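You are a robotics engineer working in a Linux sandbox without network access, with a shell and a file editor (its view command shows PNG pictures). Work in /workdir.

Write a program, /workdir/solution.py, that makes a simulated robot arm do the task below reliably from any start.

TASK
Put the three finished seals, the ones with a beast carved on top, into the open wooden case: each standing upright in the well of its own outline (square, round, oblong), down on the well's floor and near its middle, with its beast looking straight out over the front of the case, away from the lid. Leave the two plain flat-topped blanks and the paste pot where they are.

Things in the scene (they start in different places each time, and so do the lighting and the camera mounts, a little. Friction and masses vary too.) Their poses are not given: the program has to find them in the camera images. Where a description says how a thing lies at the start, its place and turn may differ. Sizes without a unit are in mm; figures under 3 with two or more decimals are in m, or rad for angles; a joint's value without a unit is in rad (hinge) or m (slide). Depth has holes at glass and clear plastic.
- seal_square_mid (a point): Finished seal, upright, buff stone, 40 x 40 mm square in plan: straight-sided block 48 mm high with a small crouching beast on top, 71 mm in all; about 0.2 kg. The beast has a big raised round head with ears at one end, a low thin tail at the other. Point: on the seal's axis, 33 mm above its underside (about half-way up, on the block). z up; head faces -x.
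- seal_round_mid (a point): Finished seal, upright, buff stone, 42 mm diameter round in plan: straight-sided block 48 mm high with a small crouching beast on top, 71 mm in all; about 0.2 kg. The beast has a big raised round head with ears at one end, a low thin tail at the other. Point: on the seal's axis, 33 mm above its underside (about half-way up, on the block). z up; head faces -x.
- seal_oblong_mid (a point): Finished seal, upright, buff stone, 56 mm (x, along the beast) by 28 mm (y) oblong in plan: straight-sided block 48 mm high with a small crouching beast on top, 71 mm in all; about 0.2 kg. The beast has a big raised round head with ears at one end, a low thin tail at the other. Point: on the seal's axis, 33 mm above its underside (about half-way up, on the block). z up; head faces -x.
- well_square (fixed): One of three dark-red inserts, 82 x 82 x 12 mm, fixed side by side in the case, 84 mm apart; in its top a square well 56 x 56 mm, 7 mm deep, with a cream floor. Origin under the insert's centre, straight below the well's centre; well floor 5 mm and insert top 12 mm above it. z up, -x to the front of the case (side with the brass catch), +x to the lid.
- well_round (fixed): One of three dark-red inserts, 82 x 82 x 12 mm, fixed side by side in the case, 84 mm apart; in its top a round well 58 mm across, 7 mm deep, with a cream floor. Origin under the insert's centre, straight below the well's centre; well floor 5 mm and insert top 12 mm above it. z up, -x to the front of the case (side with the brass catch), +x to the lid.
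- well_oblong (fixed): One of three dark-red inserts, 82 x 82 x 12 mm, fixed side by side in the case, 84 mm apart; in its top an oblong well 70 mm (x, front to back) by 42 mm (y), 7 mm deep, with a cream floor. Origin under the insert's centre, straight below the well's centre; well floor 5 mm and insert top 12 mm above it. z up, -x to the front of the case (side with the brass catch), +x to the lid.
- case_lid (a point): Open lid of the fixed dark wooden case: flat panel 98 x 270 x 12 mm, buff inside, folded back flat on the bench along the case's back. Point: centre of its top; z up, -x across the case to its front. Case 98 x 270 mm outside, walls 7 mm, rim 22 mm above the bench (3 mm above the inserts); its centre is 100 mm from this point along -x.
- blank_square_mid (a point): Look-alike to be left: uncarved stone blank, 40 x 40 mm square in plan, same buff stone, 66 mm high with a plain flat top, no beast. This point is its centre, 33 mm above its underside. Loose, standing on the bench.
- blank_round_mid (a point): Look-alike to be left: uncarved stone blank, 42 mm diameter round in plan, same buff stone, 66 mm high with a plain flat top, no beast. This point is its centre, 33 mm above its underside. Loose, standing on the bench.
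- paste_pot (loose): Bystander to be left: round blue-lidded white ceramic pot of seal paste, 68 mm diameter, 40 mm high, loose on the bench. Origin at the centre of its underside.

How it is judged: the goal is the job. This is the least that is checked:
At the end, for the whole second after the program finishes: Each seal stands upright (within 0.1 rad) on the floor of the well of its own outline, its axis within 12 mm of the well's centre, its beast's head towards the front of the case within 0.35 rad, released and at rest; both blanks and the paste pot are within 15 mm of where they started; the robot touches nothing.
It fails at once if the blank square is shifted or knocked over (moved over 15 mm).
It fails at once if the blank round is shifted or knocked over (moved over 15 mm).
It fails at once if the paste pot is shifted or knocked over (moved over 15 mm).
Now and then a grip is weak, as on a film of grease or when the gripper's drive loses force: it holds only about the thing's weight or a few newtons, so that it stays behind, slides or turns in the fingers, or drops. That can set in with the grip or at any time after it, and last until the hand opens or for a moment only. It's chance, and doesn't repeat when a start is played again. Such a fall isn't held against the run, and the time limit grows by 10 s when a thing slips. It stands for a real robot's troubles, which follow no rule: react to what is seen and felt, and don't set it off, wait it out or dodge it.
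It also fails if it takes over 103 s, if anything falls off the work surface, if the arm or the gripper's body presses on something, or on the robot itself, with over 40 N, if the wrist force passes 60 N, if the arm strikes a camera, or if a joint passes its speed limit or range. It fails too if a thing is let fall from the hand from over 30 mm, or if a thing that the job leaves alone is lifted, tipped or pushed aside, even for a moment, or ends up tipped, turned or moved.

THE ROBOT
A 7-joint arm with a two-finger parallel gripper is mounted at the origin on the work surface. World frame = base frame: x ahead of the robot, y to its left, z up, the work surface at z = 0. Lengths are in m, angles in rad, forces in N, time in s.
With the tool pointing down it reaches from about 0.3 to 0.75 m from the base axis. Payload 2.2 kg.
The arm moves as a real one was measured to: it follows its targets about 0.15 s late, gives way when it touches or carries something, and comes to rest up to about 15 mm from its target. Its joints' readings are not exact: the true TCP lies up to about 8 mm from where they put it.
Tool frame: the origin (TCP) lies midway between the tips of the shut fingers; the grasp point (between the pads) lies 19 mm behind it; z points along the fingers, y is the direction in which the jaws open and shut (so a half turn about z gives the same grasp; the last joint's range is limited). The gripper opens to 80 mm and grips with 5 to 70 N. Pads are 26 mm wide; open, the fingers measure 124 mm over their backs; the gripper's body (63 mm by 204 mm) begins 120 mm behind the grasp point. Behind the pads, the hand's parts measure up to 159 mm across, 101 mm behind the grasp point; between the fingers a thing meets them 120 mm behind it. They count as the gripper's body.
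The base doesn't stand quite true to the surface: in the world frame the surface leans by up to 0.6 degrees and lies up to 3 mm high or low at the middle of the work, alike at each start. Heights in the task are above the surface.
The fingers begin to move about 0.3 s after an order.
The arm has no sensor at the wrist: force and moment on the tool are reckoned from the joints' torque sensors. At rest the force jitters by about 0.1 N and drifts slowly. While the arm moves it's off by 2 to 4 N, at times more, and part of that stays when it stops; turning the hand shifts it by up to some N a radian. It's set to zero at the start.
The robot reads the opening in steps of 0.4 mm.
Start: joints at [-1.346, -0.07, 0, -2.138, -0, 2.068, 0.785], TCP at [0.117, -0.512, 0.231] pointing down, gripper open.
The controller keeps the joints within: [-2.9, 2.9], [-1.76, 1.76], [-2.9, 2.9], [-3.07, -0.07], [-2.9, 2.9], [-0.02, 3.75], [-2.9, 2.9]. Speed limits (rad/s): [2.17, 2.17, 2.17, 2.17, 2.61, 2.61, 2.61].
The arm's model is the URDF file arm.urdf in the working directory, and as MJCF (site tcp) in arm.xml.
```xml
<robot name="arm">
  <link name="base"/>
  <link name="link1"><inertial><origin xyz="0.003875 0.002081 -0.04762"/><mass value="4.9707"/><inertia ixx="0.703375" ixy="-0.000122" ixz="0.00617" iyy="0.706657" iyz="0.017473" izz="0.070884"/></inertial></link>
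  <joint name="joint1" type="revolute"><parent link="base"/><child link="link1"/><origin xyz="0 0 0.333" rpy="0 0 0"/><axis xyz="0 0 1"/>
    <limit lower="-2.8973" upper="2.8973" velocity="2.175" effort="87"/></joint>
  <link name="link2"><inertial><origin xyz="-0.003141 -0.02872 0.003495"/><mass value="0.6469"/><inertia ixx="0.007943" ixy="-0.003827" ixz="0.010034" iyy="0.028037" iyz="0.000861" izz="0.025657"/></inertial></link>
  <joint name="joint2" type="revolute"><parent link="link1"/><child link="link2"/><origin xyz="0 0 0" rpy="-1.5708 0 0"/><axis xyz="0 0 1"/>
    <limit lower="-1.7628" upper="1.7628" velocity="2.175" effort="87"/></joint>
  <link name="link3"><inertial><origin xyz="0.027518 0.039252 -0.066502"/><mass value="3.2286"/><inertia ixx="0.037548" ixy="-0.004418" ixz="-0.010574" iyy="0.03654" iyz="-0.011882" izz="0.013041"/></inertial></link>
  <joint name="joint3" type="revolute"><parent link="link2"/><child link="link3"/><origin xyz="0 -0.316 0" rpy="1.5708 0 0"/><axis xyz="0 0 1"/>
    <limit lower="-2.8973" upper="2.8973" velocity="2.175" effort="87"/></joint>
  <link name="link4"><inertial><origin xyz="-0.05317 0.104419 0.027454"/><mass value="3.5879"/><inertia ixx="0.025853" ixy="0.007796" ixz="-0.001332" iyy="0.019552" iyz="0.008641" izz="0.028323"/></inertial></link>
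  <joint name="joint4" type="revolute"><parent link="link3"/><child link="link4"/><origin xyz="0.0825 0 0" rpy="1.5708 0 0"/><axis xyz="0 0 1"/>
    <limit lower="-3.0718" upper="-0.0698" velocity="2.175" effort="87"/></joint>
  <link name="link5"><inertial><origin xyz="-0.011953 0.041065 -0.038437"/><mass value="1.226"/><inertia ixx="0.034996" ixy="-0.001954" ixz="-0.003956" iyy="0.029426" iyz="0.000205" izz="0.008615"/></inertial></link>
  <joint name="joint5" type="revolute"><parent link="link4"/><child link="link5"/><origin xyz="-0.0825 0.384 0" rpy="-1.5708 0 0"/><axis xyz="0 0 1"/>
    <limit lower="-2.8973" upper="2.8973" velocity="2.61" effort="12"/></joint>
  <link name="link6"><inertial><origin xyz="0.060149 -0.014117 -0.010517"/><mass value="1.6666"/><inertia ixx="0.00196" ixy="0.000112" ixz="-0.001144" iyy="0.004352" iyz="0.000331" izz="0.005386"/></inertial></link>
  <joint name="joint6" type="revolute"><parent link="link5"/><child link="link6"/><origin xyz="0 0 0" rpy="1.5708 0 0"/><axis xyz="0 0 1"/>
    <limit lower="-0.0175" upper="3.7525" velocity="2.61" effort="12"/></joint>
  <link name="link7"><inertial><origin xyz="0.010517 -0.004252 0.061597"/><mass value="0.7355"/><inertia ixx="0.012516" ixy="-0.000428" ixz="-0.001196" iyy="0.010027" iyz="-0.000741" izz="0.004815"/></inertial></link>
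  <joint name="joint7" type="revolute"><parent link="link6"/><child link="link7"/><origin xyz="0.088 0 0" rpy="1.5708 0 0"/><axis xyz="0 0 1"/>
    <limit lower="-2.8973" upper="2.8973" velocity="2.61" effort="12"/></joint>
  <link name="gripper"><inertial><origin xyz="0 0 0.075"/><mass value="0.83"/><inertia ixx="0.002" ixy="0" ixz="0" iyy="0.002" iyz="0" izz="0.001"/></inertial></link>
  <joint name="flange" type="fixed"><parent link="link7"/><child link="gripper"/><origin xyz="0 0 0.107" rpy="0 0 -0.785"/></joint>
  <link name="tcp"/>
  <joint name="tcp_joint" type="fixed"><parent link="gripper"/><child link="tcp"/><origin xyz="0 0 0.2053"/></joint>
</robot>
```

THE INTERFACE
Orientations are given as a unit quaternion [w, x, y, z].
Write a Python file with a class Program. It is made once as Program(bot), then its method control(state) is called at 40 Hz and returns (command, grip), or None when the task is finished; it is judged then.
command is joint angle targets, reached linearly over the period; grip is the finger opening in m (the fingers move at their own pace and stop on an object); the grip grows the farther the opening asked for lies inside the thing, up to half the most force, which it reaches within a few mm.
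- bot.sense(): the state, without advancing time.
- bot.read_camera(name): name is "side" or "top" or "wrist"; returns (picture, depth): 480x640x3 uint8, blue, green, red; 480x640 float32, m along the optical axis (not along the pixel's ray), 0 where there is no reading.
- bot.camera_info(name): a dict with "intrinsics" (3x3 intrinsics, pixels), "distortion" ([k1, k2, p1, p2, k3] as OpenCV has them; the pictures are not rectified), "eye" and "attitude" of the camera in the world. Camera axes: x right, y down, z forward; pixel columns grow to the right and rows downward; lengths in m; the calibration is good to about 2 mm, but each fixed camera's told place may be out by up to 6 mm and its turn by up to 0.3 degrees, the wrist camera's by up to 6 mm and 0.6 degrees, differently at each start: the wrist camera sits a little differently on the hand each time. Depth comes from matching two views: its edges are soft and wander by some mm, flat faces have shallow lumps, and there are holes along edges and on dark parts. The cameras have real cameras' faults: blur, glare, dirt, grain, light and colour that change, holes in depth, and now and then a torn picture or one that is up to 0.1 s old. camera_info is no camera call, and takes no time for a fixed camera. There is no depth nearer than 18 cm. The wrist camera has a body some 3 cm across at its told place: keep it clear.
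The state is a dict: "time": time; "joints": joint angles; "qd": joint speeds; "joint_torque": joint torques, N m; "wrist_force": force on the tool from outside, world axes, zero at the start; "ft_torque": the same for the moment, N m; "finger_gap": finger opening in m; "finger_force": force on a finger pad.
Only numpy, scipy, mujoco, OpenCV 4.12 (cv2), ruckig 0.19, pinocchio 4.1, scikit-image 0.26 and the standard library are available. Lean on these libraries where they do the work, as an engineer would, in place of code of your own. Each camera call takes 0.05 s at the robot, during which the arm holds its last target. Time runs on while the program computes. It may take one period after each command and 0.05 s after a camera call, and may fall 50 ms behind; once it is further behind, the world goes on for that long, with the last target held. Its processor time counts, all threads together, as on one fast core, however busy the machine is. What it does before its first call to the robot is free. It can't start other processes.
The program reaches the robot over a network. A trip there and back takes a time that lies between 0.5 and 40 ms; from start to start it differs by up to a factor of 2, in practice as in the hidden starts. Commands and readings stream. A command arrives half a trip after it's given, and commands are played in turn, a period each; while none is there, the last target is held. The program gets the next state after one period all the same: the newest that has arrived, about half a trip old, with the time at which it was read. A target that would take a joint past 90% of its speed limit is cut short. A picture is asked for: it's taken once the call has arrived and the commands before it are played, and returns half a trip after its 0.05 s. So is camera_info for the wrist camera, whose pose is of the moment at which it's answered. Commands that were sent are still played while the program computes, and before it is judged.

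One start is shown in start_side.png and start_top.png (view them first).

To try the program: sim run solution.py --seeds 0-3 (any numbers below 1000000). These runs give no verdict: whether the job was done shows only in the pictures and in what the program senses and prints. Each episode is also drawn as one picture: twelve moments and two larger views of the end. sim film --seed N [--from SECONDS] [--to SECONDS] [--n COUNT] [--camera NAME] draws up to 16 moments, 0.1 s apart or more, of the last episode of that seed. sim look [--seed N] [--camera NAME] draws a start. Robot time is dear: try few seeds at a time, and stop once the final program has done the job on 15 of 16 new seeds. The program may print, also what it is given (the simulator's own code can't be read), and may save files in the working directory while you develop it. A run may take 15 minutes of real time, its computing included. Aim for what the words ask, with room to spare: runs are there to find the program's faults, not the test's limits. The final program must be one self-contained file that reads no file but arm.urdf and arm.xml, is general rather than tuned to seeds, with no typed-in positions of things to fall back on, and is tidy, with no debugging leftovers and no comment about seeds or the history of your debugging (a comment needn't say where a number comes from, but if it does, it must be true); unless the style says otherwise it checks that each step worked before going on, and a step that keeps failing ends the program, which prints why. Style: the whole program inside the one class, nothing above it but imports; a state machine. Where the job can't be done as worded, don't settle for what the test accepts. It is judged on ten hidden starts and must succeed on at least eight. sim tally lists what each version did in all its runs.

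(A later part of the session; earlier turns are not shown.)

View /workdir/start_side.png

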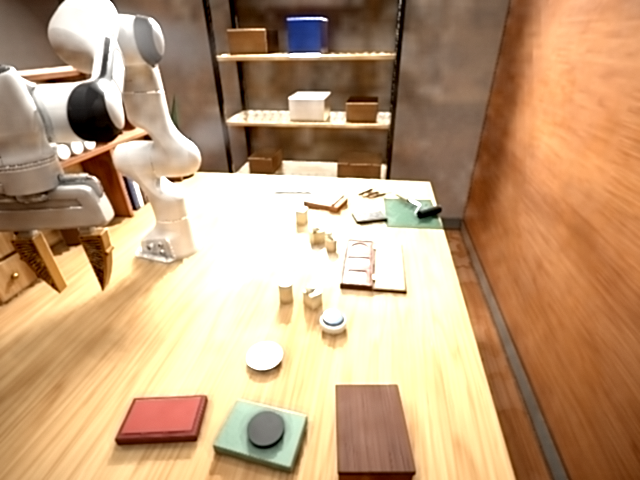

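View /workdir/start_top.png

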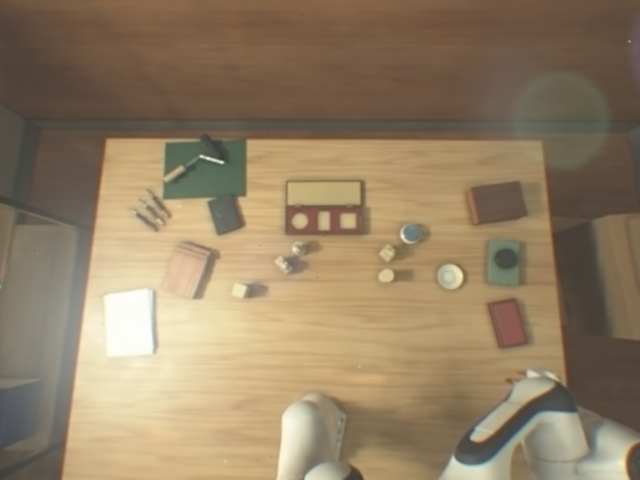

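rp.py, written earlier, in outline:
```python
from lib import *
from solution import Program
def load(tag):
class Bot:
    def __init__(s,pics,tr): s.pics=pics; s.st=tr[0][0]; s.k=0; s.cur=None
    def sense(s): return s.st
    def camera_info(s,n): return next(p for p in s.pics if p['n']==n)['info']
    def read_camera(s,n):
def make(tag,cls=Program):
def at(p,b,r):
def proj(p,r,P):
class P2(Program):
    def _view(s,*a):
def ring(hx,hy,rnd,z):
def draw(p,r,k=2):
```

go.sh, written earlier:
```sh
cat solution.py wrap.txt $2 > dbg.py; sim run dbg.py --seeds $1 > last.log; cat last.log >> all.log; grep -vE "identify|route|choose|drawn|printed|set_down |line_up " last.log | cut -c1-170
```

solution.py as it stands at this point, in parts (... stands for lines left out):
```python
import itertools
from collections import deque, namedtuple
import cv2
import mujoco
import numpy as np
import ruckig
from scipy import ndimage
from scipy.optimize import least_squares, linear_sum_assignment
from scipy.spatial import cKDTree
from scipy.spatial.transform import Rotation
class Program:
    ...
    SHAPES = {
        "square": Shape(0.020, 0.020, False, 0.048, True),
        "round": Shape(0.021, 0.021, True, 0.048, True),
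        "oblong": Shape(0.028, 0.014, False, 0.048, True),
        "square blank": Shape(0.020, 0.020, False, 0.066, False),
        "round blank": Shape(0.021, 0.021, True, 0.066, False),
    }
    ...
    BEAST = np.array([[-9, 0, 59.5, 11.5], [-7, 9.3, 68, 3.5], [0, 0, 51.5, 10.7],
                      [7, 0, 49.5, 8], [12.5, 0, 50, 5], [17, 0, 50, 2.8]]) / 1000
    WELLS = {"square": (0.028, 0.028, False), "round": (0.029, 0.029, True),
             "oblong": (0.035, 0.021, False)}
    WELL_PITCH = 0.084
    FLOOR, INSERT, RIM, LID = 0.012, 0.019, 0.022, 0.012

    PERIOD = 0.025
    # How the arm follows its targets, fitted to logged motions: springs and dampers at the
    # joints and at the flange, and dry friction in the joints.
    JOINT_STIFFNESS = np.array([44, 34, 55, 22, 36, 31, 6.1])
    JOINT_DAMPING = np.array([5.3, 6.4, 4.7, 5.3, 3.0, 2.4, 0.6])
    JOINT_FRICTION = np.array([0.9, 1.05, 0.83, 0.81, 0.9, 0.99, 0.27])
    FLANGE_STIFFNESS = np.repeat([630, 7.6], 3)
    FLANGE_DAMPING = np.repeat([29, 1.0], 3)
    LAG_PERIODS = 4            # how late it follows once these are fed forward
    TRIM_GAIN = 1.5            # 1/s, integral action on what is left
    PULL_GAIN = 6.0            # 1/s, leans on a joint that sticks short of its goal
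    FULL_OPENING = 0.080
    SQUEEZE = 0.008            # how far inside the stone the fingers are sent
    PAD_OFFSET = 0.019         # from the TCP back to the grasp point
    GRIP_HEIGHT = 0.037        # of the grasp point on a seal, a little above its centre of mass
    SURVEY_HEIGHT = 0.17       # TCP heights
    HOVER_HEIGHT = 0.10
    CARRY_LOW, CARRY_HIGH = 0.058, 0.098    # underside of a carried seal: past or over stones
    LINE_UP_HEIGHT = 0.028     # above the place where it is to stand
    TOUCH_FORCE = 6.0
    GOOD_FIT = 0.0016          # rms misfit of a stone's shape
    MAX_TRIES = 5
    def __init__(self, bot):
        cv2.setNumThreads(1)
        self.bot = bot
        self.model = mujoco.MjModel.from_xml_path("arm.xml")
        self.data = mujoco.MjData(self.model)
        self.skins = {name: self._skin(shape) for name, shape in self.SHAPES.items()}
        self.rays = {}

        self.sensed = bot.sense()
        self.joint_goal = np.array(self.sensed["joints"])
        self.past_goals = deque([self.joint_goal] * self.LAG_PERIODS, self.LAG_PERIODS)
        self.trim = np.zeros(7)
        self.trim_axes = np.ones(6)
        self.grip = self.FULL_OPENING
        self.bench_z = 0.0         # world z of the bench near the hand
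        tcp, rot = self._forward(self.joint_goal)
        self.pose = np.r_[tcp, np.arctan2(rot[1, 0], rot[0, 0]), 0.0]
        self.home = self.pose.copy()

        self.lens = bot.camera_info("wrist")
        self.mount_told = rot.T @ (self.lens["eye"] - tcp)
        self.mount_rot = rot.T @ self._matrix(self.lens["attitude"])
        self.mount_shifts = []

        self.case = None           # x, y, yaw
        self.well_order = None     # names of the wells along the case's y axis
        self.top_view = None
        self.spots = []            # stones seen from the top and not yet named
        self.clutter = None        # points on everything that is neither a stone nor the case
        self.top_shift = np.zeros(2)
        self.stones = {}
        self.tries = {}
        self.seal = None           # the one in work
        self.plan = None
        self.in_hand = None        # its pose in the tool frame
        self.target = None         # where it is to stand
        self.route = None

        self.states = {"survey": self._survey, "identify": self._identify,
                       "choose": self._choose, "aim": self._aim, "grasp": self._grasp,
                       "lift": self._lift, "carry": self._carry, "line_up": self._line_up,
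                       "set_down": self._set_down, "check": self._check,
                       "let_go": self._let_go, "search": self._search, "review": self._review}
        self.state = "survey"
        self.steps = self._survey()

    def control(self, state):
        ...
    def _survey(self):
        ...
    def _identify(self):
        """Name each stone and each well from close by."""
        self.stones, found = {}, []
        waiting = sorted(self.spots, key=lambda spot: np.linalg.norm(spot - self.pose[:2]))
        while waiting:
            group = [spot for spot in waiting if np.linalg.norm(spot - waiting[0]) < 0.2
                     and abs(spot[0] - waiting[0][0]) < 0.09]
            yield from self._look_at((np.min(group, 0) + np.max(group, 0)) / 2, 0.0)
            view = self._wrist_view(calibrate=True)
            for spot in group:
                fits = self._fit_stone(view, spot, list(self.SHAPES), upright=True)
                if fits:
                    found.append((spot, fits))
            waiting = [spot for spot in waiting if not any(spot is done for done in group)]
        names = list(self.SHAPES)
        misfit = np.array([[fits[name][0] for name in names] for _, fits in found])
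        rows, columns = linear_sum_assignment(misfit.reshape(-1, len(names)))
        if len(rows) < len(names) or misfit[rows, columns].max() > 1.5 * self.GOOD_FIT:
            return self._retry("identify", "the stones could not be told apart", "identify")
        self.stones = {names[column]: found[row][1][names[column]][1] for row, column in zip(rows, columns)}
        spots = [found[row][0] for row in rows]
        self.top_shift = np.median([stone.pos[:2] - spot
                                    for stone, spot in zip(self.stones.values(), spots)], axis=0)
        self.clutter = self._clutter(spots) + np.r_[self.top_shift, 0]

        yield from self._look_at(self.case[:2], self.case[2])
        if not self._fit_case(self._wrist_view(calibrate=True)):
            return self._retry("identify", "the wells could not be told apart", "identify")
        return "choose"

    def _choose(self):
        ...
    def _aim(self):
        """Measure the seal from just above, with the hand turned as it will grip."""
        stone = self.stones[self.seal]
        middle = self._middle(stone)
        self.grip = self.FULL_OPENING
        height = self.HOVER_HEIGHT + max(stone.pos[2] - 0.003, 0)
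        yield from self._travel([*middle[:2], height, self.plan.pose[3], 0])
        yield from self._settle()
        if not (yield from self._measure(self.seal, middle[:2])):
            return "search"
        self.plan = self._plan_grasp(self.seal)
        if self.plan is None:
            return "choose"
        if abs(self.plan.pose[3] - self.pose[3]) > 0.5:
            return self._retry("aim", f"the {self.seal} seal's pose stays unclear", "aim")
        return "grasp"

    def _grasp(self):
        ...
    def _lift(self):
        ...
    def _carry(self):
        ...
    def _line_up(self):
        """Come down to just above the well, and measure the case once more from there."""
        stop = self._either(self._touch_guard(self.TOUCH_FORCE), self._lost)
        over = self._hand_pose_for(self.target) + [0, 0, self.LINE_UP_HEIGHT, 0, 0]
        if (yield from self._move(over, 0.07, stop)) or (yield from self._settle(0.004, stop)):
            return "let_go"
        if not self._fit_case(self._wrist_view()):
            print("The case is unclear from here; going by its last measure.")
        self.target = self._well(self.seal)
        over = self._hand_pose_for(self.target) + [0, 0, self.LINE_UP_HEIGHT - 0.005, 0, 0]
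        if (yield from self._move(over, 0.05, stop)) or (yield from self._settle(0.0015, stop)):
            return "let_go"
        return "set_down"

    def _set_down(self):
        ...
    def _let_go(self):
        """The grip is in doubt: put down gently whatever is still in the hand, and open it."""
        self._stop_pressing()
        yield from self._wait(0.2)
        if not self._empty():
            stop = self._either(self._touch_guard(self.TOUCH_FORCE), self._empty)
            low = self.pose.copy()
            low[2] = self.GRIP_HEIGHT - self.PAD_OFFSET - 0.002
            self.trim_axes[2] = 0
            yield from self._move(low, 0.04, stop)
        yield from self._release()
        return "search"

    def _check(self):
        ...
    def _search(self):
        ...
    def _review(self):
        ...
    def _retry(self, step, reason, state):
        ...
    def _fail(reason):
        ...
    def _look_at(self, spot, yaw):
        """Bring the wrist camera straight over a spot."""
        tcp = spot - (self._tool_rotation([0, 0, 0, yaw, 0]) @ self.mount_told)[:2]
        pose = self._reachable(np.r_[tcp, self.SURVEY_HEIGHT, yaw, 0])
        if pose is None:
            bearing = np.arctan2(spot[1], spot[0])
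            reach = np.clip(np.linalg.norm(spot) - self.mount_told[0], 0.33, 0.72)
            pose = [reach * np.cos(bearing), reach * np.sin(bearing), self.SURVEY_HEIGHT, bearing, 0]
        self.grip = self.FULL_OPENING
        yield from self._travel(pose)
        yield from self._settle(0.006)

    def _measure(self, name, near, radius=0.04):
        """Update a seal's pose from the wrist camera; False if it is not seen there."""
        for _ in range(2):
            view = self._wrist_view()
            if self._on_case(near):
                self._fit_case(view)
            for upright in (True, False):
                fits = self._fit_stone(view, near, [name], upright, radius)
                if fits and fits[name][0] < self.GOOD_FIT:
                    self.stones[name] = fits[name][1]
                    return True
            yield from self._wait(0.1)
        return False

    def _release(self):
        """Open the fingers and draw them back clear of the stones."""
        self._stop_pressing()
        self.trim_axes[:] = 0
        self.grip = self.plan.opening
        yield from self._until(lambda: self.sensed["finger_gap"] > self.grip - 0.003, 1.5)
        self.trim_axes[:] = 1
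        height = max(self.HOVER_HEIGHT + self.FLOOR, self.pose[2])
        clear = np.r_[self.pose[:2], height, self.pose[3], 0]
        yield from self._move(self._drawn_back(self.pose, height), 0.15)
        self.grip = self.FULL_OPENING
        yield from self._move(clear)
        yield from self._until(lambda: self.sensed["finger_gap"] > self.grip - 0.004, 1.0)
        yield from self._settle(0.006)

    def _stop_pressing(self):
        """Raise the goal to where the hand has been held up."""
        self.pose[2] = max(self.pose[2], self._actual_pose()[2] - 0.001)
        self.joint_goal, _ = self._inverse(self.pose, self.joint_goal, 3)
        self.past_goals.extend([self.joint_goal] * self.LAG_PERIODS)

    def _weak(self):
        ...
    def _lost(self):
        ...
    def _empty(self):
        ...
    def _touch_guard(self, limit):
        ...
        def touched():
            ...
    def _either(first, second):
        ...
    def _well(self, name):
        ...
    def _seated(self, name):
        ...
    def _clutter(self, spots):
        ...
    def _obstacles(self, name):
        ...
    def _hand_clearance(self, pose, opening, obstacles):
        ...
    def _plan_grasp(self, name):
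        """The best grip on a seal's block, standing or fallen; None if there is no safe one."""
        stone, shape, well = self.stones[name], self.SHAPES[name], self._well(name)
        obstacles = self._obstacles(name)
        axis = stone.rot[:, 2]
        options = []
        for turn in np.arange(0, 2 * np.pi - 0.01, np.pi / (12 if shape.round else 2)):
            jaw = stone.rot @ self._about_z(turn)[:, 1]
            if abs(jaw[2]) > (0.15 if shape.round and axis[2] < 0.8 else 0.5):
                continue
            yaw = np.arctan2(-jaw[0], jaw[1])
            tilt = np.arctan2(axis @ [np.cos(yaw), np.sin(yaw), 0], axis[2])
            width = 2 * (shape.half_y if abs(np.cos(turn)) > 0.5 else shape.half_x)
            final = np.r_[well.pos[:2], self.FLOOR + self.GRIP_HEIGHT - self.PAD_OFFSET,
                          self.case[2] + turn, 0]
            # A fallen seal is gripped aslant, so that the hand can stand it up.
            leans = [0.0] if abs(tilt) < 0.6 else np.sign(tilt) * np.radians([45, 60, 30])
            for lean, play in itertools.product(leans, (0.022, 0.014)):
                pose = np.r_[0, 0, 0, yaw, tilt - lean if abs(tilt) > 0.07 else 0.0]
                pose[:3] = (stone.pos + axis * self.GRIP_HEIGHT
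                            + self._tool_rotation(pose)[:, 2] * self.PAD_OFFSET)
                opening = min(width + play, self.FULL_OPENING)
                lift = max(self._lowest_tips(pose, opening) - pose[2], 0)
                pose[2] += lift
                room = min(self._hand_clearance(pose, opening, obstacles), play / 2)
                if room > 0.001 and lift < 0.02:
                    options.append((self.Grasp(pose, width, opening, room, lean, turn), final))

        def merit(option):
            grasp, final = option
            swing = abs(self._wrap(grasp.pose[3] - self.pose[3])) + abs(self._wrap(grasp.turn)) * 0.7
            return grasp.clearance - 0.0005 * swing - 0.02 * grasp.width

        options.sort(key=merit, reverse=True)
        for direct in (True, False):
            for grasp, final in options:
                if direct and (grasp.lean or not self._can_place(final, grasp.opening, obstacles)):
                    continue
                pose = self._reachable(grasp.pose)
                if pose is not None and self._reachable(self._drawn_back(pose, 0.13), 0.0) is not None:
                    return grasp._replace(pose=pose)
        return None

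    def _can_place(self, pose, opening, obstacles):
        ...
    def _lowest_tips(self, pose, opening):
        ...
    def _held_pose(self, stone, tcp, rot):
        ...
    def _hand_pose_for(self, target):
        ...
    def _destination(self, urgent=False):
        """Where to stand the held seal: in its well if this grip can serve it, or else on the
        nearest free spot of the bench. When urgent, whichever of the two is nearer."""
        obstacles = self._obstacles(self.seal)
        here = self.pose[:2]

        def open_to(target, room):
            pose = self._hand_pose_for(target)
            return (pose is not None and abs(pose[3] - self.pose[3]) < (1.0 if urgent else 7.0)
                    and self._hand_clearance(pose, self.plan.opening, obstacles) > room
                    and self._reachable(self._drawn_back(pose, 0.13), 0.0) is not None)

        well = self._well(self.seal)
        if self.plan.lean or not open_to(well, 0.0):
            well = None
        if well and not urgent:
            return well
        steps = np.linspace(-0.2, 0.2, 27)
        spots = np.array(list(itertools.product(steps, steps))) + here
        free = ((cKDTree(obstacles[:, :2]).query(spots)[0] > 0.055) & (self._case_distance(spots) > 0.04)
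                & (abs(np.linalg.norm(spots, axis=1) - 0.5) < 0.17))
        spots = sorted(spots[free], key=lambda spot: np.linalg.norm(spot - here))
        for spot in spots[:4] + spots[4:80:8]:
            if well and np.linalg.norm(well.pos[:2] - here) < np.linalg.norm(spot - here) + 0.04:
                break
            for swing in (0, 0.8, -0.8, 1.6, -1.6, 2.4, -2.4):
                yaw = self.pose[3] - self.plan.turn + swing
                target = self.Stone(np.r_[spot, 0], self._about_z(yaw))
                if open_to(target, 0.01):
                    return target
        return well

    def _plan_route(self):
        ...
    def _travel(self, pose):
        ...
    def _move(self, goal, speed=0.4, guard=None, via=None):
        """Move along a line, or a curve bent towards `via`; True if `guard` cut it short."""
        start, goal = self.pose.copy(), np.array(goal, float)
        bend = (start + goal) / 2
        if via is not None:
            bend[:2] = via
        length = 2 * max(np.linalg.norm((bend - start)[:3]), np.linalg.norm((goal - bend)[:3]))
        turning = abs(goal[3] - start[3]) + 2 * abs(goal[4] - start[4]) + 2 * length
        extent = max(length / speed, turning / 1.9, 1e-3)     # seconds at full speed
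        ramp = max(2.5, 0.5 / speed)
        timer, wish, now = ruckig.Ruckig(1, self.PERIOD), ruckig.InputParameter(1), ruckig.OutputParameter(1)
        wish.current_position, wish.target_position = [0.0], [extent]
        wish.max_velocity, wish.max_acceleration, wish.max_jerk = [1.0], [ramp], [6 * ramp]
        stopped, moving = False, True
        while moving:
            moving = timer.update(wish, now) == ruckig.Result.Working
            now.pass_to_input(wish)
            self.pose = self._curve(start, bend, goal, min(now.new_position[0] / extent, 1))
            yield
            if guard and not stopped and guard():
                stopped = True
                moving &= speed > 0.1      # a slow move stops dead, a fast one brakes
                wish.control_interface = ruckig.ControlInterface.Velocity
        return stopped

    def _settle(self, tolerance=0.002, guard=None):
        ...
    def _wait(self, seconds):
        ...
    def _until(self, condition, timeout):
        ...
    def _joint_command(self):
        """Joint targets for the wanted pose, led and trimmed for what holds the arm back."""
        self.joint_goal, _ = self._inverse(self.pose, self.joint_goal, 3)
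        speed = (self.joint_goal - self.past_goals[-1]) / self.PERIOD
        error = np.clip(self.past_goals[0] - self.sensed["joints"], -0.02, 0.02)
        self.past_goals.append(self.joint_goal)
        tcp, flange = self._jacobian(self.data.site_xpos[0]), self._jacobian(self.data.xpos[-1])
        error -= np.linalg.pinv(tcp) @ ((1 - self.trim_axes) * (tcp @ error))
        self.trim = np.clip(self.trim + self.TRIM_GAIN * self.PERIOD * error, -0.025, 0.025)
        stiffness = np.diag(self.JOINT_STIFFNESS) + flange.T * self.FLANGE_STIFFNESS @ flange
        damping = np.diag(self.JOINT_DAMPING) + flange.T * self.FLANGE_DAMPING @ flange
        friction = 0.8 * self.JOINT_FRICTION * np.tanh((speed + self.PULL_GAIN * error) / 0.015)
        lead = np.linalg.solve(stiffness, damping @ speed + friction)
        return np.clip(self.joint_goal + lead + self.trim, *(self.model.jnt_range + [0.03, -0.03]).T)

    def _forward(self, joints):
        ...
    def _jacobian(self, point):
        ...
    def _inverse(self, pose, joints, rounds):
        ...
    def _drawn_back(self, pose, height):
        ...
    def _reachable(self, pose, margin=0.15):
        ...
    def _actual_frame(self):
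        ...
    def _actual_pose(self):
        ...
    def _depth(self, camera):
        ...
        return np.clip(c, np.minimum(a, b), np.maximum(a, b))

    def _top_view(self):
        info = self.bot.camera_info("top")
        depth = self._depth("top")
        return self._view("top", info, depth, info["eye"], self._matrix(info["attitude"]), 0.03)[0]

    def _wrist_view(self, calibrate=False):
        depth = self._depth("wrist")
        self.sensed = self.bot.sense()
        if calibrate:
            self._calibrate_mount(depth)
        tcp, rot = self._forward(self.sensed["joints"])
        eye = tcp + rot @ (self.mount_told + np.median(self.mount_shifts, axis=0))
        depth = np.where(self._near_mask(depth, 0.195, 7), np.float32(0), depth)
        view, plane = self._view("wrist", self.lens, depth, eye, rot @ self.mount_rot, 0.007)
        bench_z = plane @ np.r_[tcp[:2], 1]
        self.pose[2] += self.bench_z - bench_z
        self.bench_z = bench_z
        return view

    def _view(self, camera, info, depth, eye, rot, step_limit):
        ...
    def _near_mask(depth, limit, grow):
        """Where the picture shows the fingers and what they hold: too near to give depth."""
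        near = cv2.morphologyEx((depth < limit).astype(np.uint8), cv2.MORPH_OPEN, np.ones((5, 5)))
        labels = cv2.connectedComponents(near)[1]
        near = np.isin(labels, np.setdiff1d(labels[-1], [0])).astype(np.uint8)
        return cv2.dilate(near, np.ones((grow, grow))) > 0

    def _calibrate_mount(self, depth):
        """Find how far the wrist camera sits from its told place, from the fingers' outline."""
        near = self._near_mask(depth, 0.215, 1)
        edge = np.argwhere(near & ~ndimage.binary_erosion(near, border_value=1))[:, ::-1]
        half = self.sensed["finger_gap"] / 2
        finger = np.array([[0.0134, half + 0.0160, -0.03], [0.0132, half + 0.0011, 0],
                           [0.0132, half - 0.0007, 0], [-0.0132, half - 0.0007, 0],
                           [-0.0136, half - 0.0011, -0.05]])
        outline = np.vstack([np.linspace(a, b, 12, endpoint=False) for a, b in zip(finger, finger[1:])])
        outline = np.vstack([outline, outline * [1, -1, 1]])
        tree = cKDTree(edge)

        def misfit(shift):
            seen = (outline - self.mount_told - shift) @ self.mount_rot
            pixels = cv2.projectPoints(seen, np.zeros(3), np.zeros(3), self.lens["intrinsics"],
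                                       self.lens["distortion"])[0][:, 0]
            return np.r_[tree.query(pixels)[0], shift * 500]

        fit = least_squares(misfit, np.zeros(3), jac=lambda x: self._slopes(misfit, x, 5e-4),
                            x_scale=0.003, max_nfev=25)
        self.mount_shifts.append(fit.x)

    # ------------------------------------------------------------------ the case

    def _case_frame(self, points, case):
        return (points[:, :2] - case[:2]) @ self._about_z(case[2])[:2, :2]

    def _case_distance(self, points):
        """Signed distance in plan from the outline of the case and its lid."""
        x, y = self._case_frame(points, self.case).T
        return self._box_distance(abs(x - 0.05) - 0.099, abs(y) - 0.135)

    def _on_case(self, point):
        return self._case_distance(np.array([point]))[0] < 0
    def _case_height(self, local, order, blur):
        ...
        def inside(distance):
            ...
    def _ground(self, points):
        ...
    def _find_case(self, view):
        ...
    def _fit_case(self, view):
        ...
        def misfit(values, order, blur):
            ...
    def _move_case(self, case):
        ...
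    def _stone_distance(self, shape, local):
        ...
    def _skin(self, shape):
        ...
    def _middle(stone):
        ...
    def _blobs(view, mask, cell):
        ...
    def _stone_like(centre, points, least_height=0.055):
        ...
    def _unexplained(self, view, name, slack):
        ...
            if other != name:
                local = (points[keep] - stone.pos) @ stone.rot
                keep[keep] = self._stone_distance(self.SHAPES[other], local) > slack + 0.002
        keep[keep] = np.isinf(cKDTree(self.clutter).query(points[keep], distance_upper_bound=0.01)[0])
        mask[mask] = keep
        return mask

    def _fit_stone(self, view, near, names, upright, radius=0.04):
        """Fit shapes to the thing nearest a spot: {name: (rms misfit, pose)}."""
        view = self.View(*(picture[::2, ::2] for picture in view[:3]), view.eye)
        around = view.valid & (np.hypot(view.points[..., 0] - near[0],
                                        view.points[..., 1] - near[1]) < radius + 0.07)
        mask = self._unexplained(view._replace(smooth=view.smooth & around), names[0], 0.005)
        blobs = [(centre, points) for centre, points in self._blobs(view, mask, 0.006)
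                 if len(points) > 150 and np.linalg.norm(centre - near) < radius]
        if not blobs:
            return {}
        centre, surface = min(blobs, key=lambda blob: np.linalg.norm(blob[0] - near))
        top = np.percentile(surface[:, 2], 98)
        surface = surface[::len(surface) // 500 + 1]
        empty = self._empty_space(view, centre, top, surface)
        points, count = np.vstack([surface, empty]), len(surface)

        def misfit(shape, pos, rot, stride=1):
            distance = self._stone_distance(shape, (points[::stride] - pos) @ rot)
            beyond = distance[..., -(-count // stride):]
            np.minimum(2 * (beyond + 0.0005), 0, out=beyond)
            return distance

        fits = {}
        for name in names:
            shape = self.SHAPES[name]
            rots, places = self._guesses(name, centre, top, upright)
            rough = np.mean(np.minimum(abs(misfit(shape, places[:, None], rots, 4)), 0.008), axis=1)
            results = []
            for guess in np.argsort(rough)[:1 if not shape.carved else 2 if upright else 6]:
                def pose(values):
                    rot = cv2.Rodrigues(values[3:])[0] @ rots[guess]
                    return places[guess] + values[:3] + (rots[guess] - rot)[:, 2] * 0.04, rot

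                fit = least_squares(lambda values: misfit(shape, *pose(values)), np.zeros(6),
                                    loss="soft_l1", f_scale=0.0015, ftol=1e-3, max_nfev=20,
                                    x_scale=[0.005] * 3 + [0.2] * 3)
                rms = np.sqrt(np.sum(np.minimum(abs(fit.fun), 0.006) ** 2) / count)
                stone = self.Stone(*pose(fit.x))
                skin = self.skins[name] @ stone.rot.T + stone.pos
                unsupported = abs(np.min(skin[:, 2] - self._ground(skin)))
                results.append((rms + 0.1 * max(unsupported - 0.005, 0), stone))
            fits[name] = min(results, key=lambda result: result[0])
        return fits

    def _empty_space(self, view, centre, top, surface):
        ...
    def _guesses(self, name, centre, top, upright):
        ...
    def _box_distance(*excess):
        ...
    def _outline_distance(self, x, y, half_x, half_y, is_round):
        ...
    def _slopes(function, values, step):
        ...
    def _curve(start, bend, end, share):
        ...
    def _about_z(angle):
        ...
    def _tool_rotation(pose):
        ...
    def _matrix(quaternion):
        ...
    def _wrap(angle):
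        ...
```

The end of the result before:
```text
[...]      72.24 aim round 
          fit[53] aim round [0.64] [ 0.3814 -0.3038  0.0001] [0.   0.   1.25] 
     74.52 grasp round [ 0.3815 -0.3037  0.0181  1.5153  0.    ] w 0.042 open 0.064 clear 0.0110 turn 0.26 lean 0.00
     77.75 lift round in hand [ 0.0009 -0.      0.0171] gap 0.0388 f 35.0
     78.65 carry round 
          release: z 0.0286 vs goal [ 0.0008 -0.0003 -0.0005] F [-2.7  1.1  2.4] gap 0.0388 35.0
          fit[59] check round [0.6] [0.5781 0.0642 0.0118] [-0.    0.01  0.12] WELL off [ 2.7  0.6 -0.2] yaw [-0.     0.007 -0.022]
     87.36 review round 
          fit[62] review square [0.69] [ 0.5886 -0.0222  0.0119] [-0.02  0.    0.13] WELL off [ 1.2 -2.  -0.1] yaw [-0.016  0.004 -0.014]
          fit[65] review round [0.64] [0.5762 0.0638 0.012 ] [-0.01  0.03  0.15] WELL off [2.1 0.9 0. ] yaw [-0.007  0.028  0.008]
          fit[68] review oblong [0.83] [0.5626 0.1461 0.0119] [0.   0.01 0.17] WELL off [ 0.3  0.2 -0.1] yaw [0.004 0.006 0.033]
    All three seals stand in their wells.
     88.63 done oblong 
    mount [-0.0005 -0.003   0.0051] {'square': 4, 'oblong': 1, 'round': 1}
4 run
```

```bash
cd /workdir; rm data/r1799224035*; cat > v8.py <<'E'
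from rp import *
t=[]
for f in sorted(glob.glob('data/r1799223772*.pk')):
    pics,tr=pickle.load(open(f,'rb')); b=Bot(pics,tr); p=P2(b); print(f)
    u,v=np.meshgrid(np.arange(640.),np.arange(480.)); n=cv2.undistortPoints(np.dstack([u,v]).reshape(-1,1,2),p.lens['intrinsics'],p.lens['distortion']).reshape(480,640,2); rays=np.dstack([n,np.ones((480,640))])
    row=[]
    for i,r in enumerate(pics):
        if r['state']!='line_up': continue
        P=(rays*r['d'][...,None])[r['d']>0]@p.mount_rot.T+p.mount_told+np.median(r['shifts'],0)
        P=P[(abs(P[:,1])<.008)&(P[:,2]<.06)&(abs(P[:,0])<.05)]
        q=P[(P[:,2]>-.002)&(P[:,2]<.012)]
        print(r['seal'],round(r['st']['finger_gap'],3),len(q),np.percentile(q[:,0]*1000,[10,50,90]).round(1))
        im=np.zeros((300,300,3),'u1')
        for a in P: im[int(np.clip(100+a[2]*4000,0,299)),int(np.clip(100+a[0]*4000,0,299))]=255
        cv2.line(im,(0,172),(300,172),(0,0,255)); cv2.line(im,(180,0),(180,300),(0,0,255)); row.append(im)
    t.append(np.vstack(row))
cv2.imwrite('m.png',np.hstack(t))
E
python v8.py
```

View /workdir/m.png

```text
data/r1799223772_13162.pk
round 0.038 244 [19.1 19.5 20.3]
oblong 0.026 191 [29.1 29.4 30.6]
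square 0.038 202 [22.3 22.9 23.2]
data/r1799223772_13164.pk
round 0.04 259 [18.5 19.1 19.9]
square 0.04 300 [17.3 17.9 18.8]
oblong 0.026 191 [29.5 29.9 30.3]
data/r1799223772_13165.pk
square 0.038 224 [22.  22.6 23.3]
round 0.04 199 [18.6 19.8 20.5]
oblong 0.026 198 [26.9 27.3 27.8]
data/r1799223772_13166.pk
square 0.038 274 [17.7 18.2 18.6]
round 0.04 285 [18.  19.3 19.7]
oblong 0.026 238 [26.7 27.1 27.4]
```

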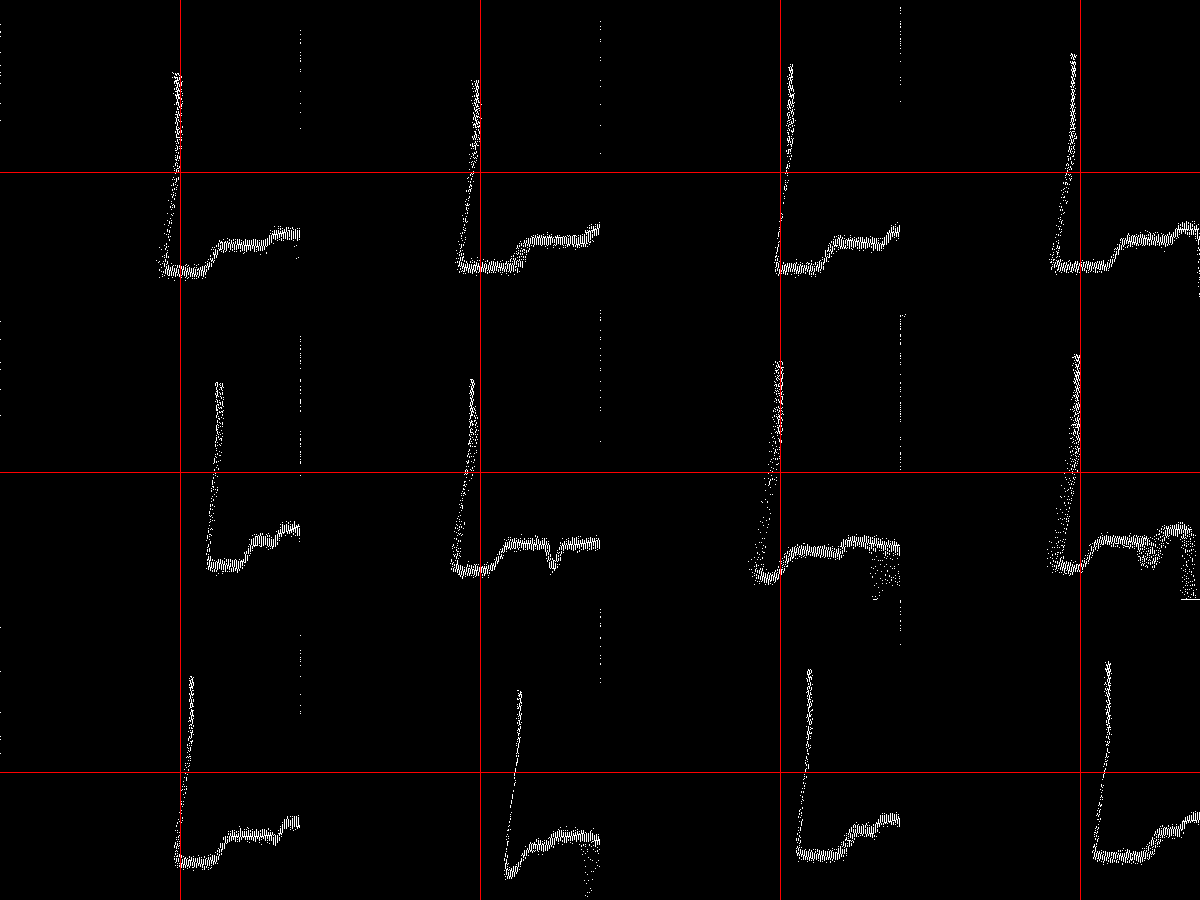

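```bash
cd /workdir; python - <<'E'
s=open('solution.py').read()
def between(a,b,new):
    global s
    i=s.index(a); j=s.index(b,i); s=s[:i]+new+s[j:]
def rep(a,b):
    global s
    assert s.count(a)==1,(a,s.count(a)); s=s.replace(a,b)
rep('''        if not self._fit_case(self._wrist_view()):
            print("The case is unclear from here; going by its last measure.")
''','''        depth = self._depth("wrist")
        if not self._fit_case(self._wrist_view(depth)):
            return self._retry("case", "the case cannot be made out", "line_up")
        self._measure_held(depth)
''')
rep('measure the case once more from there.','measure both case and seal from there.')
rep('''    def _wrist_view(self, calibrate=False):
        depth = self._depth("wrist")
        self.sensed = self.bot.sense()
        if calibrate:
            self._calibrate_mount(depth)
''','''    def _wrist_view(self, depth):
        """Also takes the bench's height from the picture, leaving the hand where it is."""
        self.sensed = self.bot.sense()
''')
rep('''            view = self._wrist_view(calibrate=True)
''','''            view = self._calibrated_view()
''')
rep('self._wrist_view(calibrate=True)','self._calibrated_view()')
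rep('view = self._wrist_view()','view = self._wrist_view(self._depth("wrist"))')
rep('''    def _calibrate_mount(self, depth):
        """Find how far the wrist camera sits from its told place, from the fingers' outline."""
''','''    def _calibrated_view(self):
        """A wrist view that first finds the camera's true place from the fingers' outline."""
        depth = self._depth("wrist")
''')
rep('''        self.mount_shifts.append(fit.x)
''','''        self.mount_shifts.append(fit.x)
        self.mount = self.mount_told + np.median(self.mount_shifts, axis=0)
        return self._wrist_view(depth)

    def _measure_held(self, depth):
        """Correct the held seal's place along the pads from its side that faces the camera."""
        shape = self.SHAPES[self.seal]
        half = shape.half_x + shape.half_y - self.plan.width / 2
        points = (self.rays["wrist"] * depth[..., None])[depth > 0] @ self.mount_rot.T + self.mount
        side = points[np.all(abs(points - [half, 0, 0.005]) < [0.016, 0.007, 0.007], axis=1)]
        if len(side) > 60:
            offset = np.median(side[:, 0]) - half
            self.in_hand = self.Stone(np.r_[offset, self.in_hand.pos[1:]], self.in_hand.rot)
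''')
rep("rot @ (self.mount_told + np.median(self.mount_shifts, axis=0))","rot @ self.mount")
rep("        self.mount_shifts = []\n","        self.mount, self.mount_shifts = self.mount_told, []\n")
# joint speeds
rep('''        turning = abs(goal[3] - start[3]) + 2 * abs(goal[4] - start[4]) + 2 * length
        extent = max(length / speed, turning / 1.9, 1e-3)     # seconds at full speed
''','''        joints = [self.joint_goal]
        for share in np.arange(1, 13) / 12:
            joints.append(self._inverse(self._curve(start, bend, goal, share), joints[-1], 3)[0])
        turning = 12 * np.max(abs(np.diff(joints, axis=0)) / self.JOINT_SPEEDS)
        extent = max(length / speed, turning, 1e-3)     # seconds at full speed
''')
rep('''    PERIOD = 0.025
''','''    PERIOD = 0.025
    JOINT_SPEEDS = 0.68 * np.array([2.17] * 4 + [2.61] * 3)
''')
rep('''        self.joint_goal, _ = self._inverse(self.pose, self.joint_goal, 3)
        speed = (self.joint_goal - self.past_goals[-1]) / self.PERIOD
''','''        speed = (self._inverse(self.pose, self.joint_goal, 3)[0] - self.joint_goal) / self.PERIOD
        speed /= max(1.0, np.max(abs(speed) / (1.05 * self.JOINT_SPEEDS)))
        self.joint_goal = self.joint_goal + speed * self.PERIOD
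''')
# neighbours
rep('''            return "search"
        self.plan = self._plan_grasp(self.seal)
''','''            return "search"
        self._shift_neighbours(self._middle(self.stones[self.seal]) - middle)
        self.plan = self._plan_grasp(self.seal)
''')
rep('''    def _release(self)''','''    def _shift_neighbours(self, shift):
        """A small shift of the seal between two views is the arm's error, and so its neighbours' too."""
        here = self.stones[self.seal].pos
        for name, stone in self.stones.items():
            if (name != self.seal and np.linalg.norm(stone.pos - here) < 0.15
                    and np.linalg.norm(shift) < 0.01 and not self._on_case(stone.pos)):
                self.stones[name] = stone._replace(pos=stone.pos + shift * [1, 1, 0])

    def _release(self)''')
rep('''            for lean, play in itertools.product(leans, (0.022, 0.014)):''','''            for lean, (play, higher) in itertools.product(leans, self.GRIP_STYLES):''')
rep('''                lift = max(self._lowest_tips(pose, opening) - pose[2], 0)
''','''                lift = max(self._lowest_tips(pose, opening) - pose[2], 0 if lean else higher)
''')
rep('''                room = min(self._hand_clearance(pose, opening, obstacles), play / 2)
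                if room > 0.001 and''','''                room = min(self._hand_clearance(pose, opening, obstacles), play / 2 + 0.004)
                if room > 0.002 and''')
rep('''        for direct in (True, False):
            for grasp, final in options:
''','''        for least, direct in itertools.product((0.007, 0.0), (True, False)):
            for grasp, final in options:
                if grasp.clearance < least:
                    continue
''')
rep('''    SURVEY_HEIGHT''','''    # Play between fingers and seal, and extra height: roomy, or slim for a crowded seal.
    GRIP_STYLES = ((0.022, 0.0), (0.016, 0.003), (0.013, 0.007))
    SURVEY_HEIGHT''')
rep('''        free = ((cKDTree(obstacles[:, :2]).query(spots)[0] > 0.055) & (self._case_distance(spots) > 0.04)
''','''        room = cKDTree(obstacles[:, :2]).query(spots)[0]
        free = ((room > (0.05 if urgent else 0.07)) & (self._case_distance(spots) > 0.04)
''')
rep('''self._retry("aim", f"the {self.seal} seal's pose''','''self._retry((self.seal, "aim"), f"the {self.seal} seal's pose''')
open('solution.py','w').write(s)
w=open('wrap.txt').read()
a=w.index("        rc=bot.read_camera"); b=w.index("    def _fit_stone")
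w=w[:a]+'''        s.im=None; rc=bot.read_camera
        class B:
            sense=staticmethod(bot.sense); camera_info=staticmethod(bot.camera_info)
            @staticmethod
            def read_camera(n):
                r=rc(n); s.im=r[0]; return r
        super().__init__(B); print('tag',s.tag)
    def _depth(s,n):
        d=super()._depth(n)
        s.pics.append(dict(n=n,im=s.im[::2,::2],d=(d*1e4).clip(0,65000).astype('u2'),st=s.sensed,state=s.state,info=s.lens if n=='wrist' else s.bot.camera_info(n),stones={k:tuple(v) for k,v in s.stones.items()},case=s.case,order=s.well_order,seal=s.seal,shifts=list(s.mount_shifts))); return d
    def _measure_held(s,d):
        a=s.in_hand.pos[0]; super()._measure_held(d); print('      held',round(a*1e3,1),'->',round(s.in_hand.pos[0]*1e3,1))
'''+w[b:]
open('wrap.txt','w').write(w)
E
sed -i 's/identify|route|choose/identify|route|aim [a-z]* $|fit.* aim|carry|choose/' go.sh
(cat topple.txt; echo "MODE='rim'")>t.txt; bash go.sh 10-12 t.txt
```

```text
seed 10: ran (80.95 s, 2.99 s of it while the program computed)
  peaks (forces smoothed over 0.04 s; joint_speed as a share of its limit): {'wrist_N': 9.2, 'joint_speed': 0.72}
    tag 1799224333_7686
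          case True [0.6001 0.1085 0.0208] [ 0.0001 -0.0035  0.0208] ('oblong', 'square', 'round')
      8.78 grasp square [0.4211 0.0546 0.0179 1.5507 0.    ] w 0.04 open 0.062 clear 0.0150 turn 0.00 lean 0.00
     12.12 lift square in hand [-0.0004 -0.      0.0179] gap 0.0384 f 35.0
    TOPPLED square [ 0.5536  0.1128  0.0507 -0.7434  0.    ]
          release: z 0.0514 vs goal [-0.0461  0.0045  0.0215] F [-1.6 -1.3 -0.5] gap 0.0802 0.0
          fit[5] search square [0.66] [0.5567 0.1153 0.0217] [ 0.   -0.01 -0.74] WELL off [-45.6   6.    9.7] yaw [ 0.003 -0.013 -0.76 ]
     22.12 grasp square [ 0.5561  0.115   0.0398 -0.7533  0.    ] w 0.04 open 0.062 clear 0.0150 turn 0.00 lean 0.00
     25.14 lift square in hand [0.0006 0.     0.0149] gap 0.0384 f 35.0
          held 0.6 -> -1.7
          release: z 0.0269 vs goal [ 0.0005 -0.      0.    ] F [-1.4 -2.   3.2] gap 0.0384 35.0
          fit[8] check square [0.68] [0.6028 0.1083 0.0118] [ 0.01 -0.    0.01] WELL off [ 1.  -0.1 -0.2] yaw [ 0.009 -0.001 -0.019]
     33.70 grasp oblong [0.4163 0.1159 0.0181 0.5653 0.    ] w 0.028 open 0.050 clear 0.0150 turn 0.00 lean 0.00
     37.21 lift oblong in hand [-0.0021 -0.      0.0178] gap 0.0262 f 35.0
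          DEST !!! True [ 0.5042  0.0392  0.0759  0.379  -0.0039] [0.5042 0.0392 0.    ] 34.99893307685852 0.02622
          release: z 0.0204 vs goal [0.0004 0.0002 0.0025] F [-0.3 -2.2  2.6] gap 0.0262 35.0
          fit[10] check oblong [0.73] [0.5044 0.0371 0.0001] [0.01 0.01 0.35] 
     44.66 grasp oblong [0.5053 0.0379 0.0181 0.3264 0.    ] w 0.028 open 0.050 clear 0.0150 turn 0.00 lean 0.00
     47.88 lift oblong in hand [-0.0018 -0.      0.0165] gap 0.0262 f 35.0
          held -1.8 -> -0.8
          release: z 0.0292 vs goal [ 0.0007 -0.0001  0.0007] F [-0.5 -2.2  4.4] gap 0.0262 35.0
          fit[13] check oblong [0.64] [0.6007 0.0245 0.0119] [0.02 0.01 0.01] WELL off [-0.4  0.2 -0.1] yaw [ 0.018  0.006 -0.016]
     57.02 grasp round [ 0.4236  0.1965  0.018  -0.0232  0.    ] w 0.042 open 0.064 clear 0.0150 turn 0.52 lean 0.00
     60.24 lift round in hand [-0.0019  0.      0.017 ] gap 0.0388 f 35.0
     61.14 let_go round !!!!!! gap 0.0384 f 35.0 [ 0.4236  0.1965  0.0817 -0.0232  0.    ]
          release: z 0.0211 vs goal [-0.1739  0.0034 -0.008 ] F [-1.7 -2.5 12.7] gap 0.0384 35.0
          fit[15] search round [0.66] [0.423  0.1952 0.    ] [ 0.    0.   -0.54] 
     66.27 grasp round [ 0.4234  0.1961  0.0181 -0.031   0.    ] w 0.042 open 0.064 clear 0.0150 turn 0.52 lean 0.00
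     69.39 lift round in hand [-0.0021  0.      0.0169] gap 0.0388 f 35.0
          held -2.1 -> -3.2
          release: z 0.0292 vs goal [ 0.0008 -0.      0.0002] F [-0.5 -2.8  4.8] gap 0.0388 35.0
          fit[18] check round [0.66] [0.6028 0.192  0.0119] [-0.    0.01  0.03] WELL off [ 0.5  0.9 -0.1] yaw [-0.003  0.013  0.009]
     77.58 review round 
          fit[19] review square [0.68] [0.6014 0.1077 0.0118] [-0.01  0.01  0.01] WELL off [ 0.7 -0.9 -0.2] yaw [-0.012  0.008 -0.006]
          fit[20] review round [0.75] [0.5989 0.1931 0.012 ] [-0.    0.01  0.06] WELL off [0.1 0.6 0. ] yaw [-0.002  0.01   0.042]
          fit[21] review oblong [0.7] [0.6011 0.0228 0.0122] [-0.    0.01  0.05] WELL off [-1.2 -1.4  0.2] yaw [-0.003  0.015  0.028]
    All three seals stand in their wells.
     78.93 done oblong 
    mount [0.0024 0.0034 0.001 ] {'square': 2, 'oblong': 2, 'round': 2}
seed 11: ran (84.73 s, 2.73 s of it while the program computed)
  peaks (forces smoothed over 0.04 s; joint_speed as a share of its limit): {'wrist_N': 9.51, 'joint_speed': 0.71}
    tag 1799224333_7683
          case True [ 0.6135  0.0699 -0.2053] [ 0.0055 -0.0101  0.0042] ('square', 'round', 'oblong')
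      9.82 grasp oblong [ 0.509   0.1396  0.0181 -0.1757  0.    ] w 0.056 open 0.078 clear 0.0150 turn 1.57 lean 0.00
     12.83 lift oblong in hand [-0.0008  0.      0.0166] gap 0.0543 f 35.0
    TOPPLED oblong [0.5826 0.1633 0.0506 0.5247 0.    ]
          release: z 0.0516 vs goal [-0.0473  0.0103  0.0231] F [1.5 1.4 0.3] gap 0.0802 0.0
          fit[6] search oblong [1.63] [0.5011 0.1389 0.0114] [-1.48 -0.01 -1.15] 
          fit[6] search oblong [0.69] [0.5551 0.1501 0.0139] [ 1.57  0.   -1.73] 
     23.20 grasp oblong [0.5334 0.1592 0.0153 2.9958 0.784 ] w 0.056 open 0.078 clear 0.0150 turn 4.71 lean 0.79
          DEST !!! False [0.5334 0.1592 0.0153 2.9958 0.784 ] [0.5334 0.1592 0.    ] 34.967017471790314 0.05396
     29.04 lift oblong in hand [-0.016   0.      0.0168] gap 0.0540 f 35.0
          release: z 0.0256 vs goal [0.0001 0.0004 0.0024] F [0.8 0.1 5.5] gap 0.054 34.9
          fit[8] check oblong [0.7] [0.5431 0.1573 0.0002] [ 0.01  0.01 -2.51] 
     41.22 grasp oblong [0.5412 0.1578 0.0205 3.7269 0.    ] w 0.028 open 0.050 clear 0.0150 turn 0.00 lean 0.00
     44.21 lift oblong in hand [0.0006 0.     0.0181] gap 0.0262 f 35.0
          held 0.6 -> 1.5
          release: z 0.0299 vs goal [ 0.0011 -0.0004 -0.0002] F [ 0.2 -0.   5. ] gap 0.0262 35.0
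          fit[11] check oblong [0.75] [0.6346 0.1521 0.0116] [-0.01 -0.   -0.24] WELL off [ 1.6 -0.1 -0.4] yaw [-0.01  -0.002 -0.04 ]
     54.96 grasp round [ 0.3591  0.235   0.018  -0.0463  0.    ] w 0.042 open 0.064 clear 0.0150 turn 5.76 lean 0.00
     58.36 lift round in hand [-0.0019  0.      0.0181] gap 0.0395 f 35.0
          held -1.9 -> -2.2
          release: z 0.0282 vs goal [ 0.001  -0.0003 -0.0019] F [-1.2 -0.7  2.5] gap 0.0395 35.0
          fit[14] check round [0.62] [0.6153 0.07   0.0117] [ 0.    0.   -0.19] WELL off [ 1.8 -0.9 -0.3] yaw [0.    0.    0.004]
     69.60 grasp square [ 0.3839 -0.24    0.0179 -1.3733  0.    ] w 0.04 open 0.062 clear 0.0150 turn 0.00 lean 0.00
     72.94 lift square in hand [-0.0006  0.      0.018 ] gap 0.0384 f 35.0
          held -0.6 -> -2.2
          release: z 0.028 vs goal [ 0.0011 -0.0004 -0.002 ] F [0.7 0.6 2.7] gap 0.0384 35.0
          fit[17] check square [0.65] [ 0.5979 -0.0128  0.0117] [-0.   -0.01 -0.2 ] WELL off [ 2.4 -0.6 -0.3] yaw [-0.002 -0.01  -0.006]
     81.47 review square 
          fit[18] review square [0.8] [ 0.598  -0.0141  0.0119] [-0.01  0.   -0.22] WELL off [ 2.4 -2.2 -0.1] yaw [-0.013  0.003 -0.023]
          fit[19] review round [0.68] [0.6127 0.0688 0.0119] [-0.    0.02 -0.2 ] WELL off [ 0.2 -1.5 -0.1] yaw [-0.001  0.021  0.004]
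          fit[20] review oblong [0.74] [0.6308 0.1525 0.0119] [-0.    0.01 -0.19] WELL off [ 1.2  0.3 -0.1] yaw [-0.004  0.007  0.015]
    All three seals stand in their wells.
     82.75 done oblong 
    mount [ 0.0038 -0.0024 -0.0001] {'oblong': 3, 'round': 1, 'square': 1}
seed 12: ran (89.13 s, 3.34 s of it while the program computed)
  peaks (forces smoothed over 0.04 s; joint_speed as a share of its limit): {'wrist_N': 9.32, 'joint_speed': 0.71}
    tag 1799224333_7684
          case True [ 0.6391 -0.0423 -0.0792] [-0.0089 -0.0103  0.0255] ('round', 'square', 'oblong')
      9.71 grasp oblong [ 0.5251 -0.0287  0.0183 -0.9776  0.    ] w 0.028 open 0.050 clear 0.0150 turn 0.00 lean 0.00
     12.89 lift oblong in hand [-0.0012  0.      0.017 ] gap 0.0262 f 35.0
    TOPPLED oblong [0.5985 0.0427 0.0513 0.638  0.    ]
          release: z 0.0523 vs goal [-0.0475  0.0013  0.0232] F [ 0.7 -0.2  0.6] gap 0.0802 0.0
          fit[6] search oblong [2.84] [0.5118 0.0466 0.0059] [-0.04 -0.64  3.01] 
          fit[6] search oblong [3.23] [0.5602 0.0211 0.0415] [ 1.57  0.04 -1.74] 
     21.39 search oblong 
          fit[7] search oblong [3.03] [0.5127 0.0498 0.0065] [-0.22 -0.64 -3.11] 
          fit[7] search oblong [3.88] [0.53   0.0704 0.0409] [1.53 0.01 0.18] 
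          fit[8] search oblong [2.79] [0.5163 0.0432 0.0037] [-0.02 -0.58  2.98] 
          fit[8] search oblong [0.59] [0.562  0.0316 0.0281] [ 1.88 -1.57 -2.08] 
     25.92 grasp oblong [0.5419 0.0392 0.0154 2.9694 0.7908] w 0.028 open 0.050 clear 0.0150 turn 3.14 lean 0.79
          DEST !!! False [0.5419 0.0392 0.0154 2.9694 0.7908] [0.5419 0.0392 0.    ] 34.974281314330256 0.02622
     33.11 lift oblong in hand [-0.0256  0.      0.0073] gap 0.0262 f 35.0
          release: z 0.0276 vs goal [-0.0003 -0.0004  0.0043] F [-0.9  1.5  7.2] gap 0.0262 35.0
          fit[10] check oblong [0.83] [0.5477 0.0347 0.0004] [-0.01 -0.01 -1.  ] 
     46.27 grasp oblong [0.5475 0.0357 0.0183 2.1457 0.    ] w 0.028 open 0.050 clear 0.0150 turn 3.14 lean 0.00
     49.28 lift oblong in hand [0.0005 0.     0.0155] gap 0.0262 f 35.0
          held 0.5 -> 1.0
          release: z 0.0282 vs goal [ 0.0003 -0.0004  0.0008] F [-0.3  1.2  4.4] gap 0.0262 35.0
          fit[13] check oblong [0.76] [0.6508 0.0405 0.0123] [ 0.   -0.   -0.08] WELL off [-0.5  0.3  0.3] yaw [ 0.    -0.     0.004]
     58.73 grasp round [0.4163 0.2452 0.0184 2.9338 0.    ] w 0.042 open 0.064 clear 0.0150 turn 1.31 lean 0.00
     61.84 lift round in hand [ 0.0009 -0.      0.0171] gap 0.0399 f 35.0
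          held 0.9 -> 3.5
          release: z 0.0292 vs goal [ 0.0006 -0.0002  0.0002] F [-0.2  0.2  3. ] gap 0.0399 35.0
          fit[16] check round [0.62] [ 0.6309 -0.1285  0.0123] [-0.01  0.02 -0.09] WELL off [-0.3 -0.3  0.3] yaw [-0.013  0.02  -0.01 ]
     73.69 grasp square [ 0.4302 -0.2421  0.0182  1.6681  0.    ] w 0.04 open 0.062 clear 0.0150 turn 0.00 lean 0.00
     76.72 lift square in hand [ 0.0008 -0.      0.0169] gap 0.0384 f 34.9
          held 0.8 -> 3.5
          release: z 0.0283 vs goal [ 0.0009  0.0002 -0.0006] F [-3.  -0.3  4.6] gap 0.0384 34.9
          fit[19] check square [0.64] [ 0.6409 -0.042   0.012 ] [-0.    0.01 -0.1 ] WELL off [ 1.  -0.3 -0. ] yaw [-0.     0.005 -0.016]
     85.85 review square 
          fit[20] review square [0.83] [ 0.6396 -0.0415  0.0121] [ 0.    0.01 -0.08] WELL off [0.5 0.9 0.1] yaw [0.    0.011 0.001]
          fit[21] review round [0.65] [ 0.6323 -0.1275  0.0123] [-0.01  0.01 -0.06] WELL off [ 0.1 -1.6  0.3] yaw [-0.01   0.013  0.021]
          fit[22] review oblong [0.75] [0.6454 0.0427 0.0124] [ 0.02  0.01 -0.08] WELL off [-0.6  1.5  0.4] yaw [ 0.021  0.011 -0.002]
    All three seals stand in their wells.
     87.08 done oblong 
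    mount [-0.0024  0.      0.0054] {'oblong': 3, 'round': 1, 'square': 1}
3 run
```

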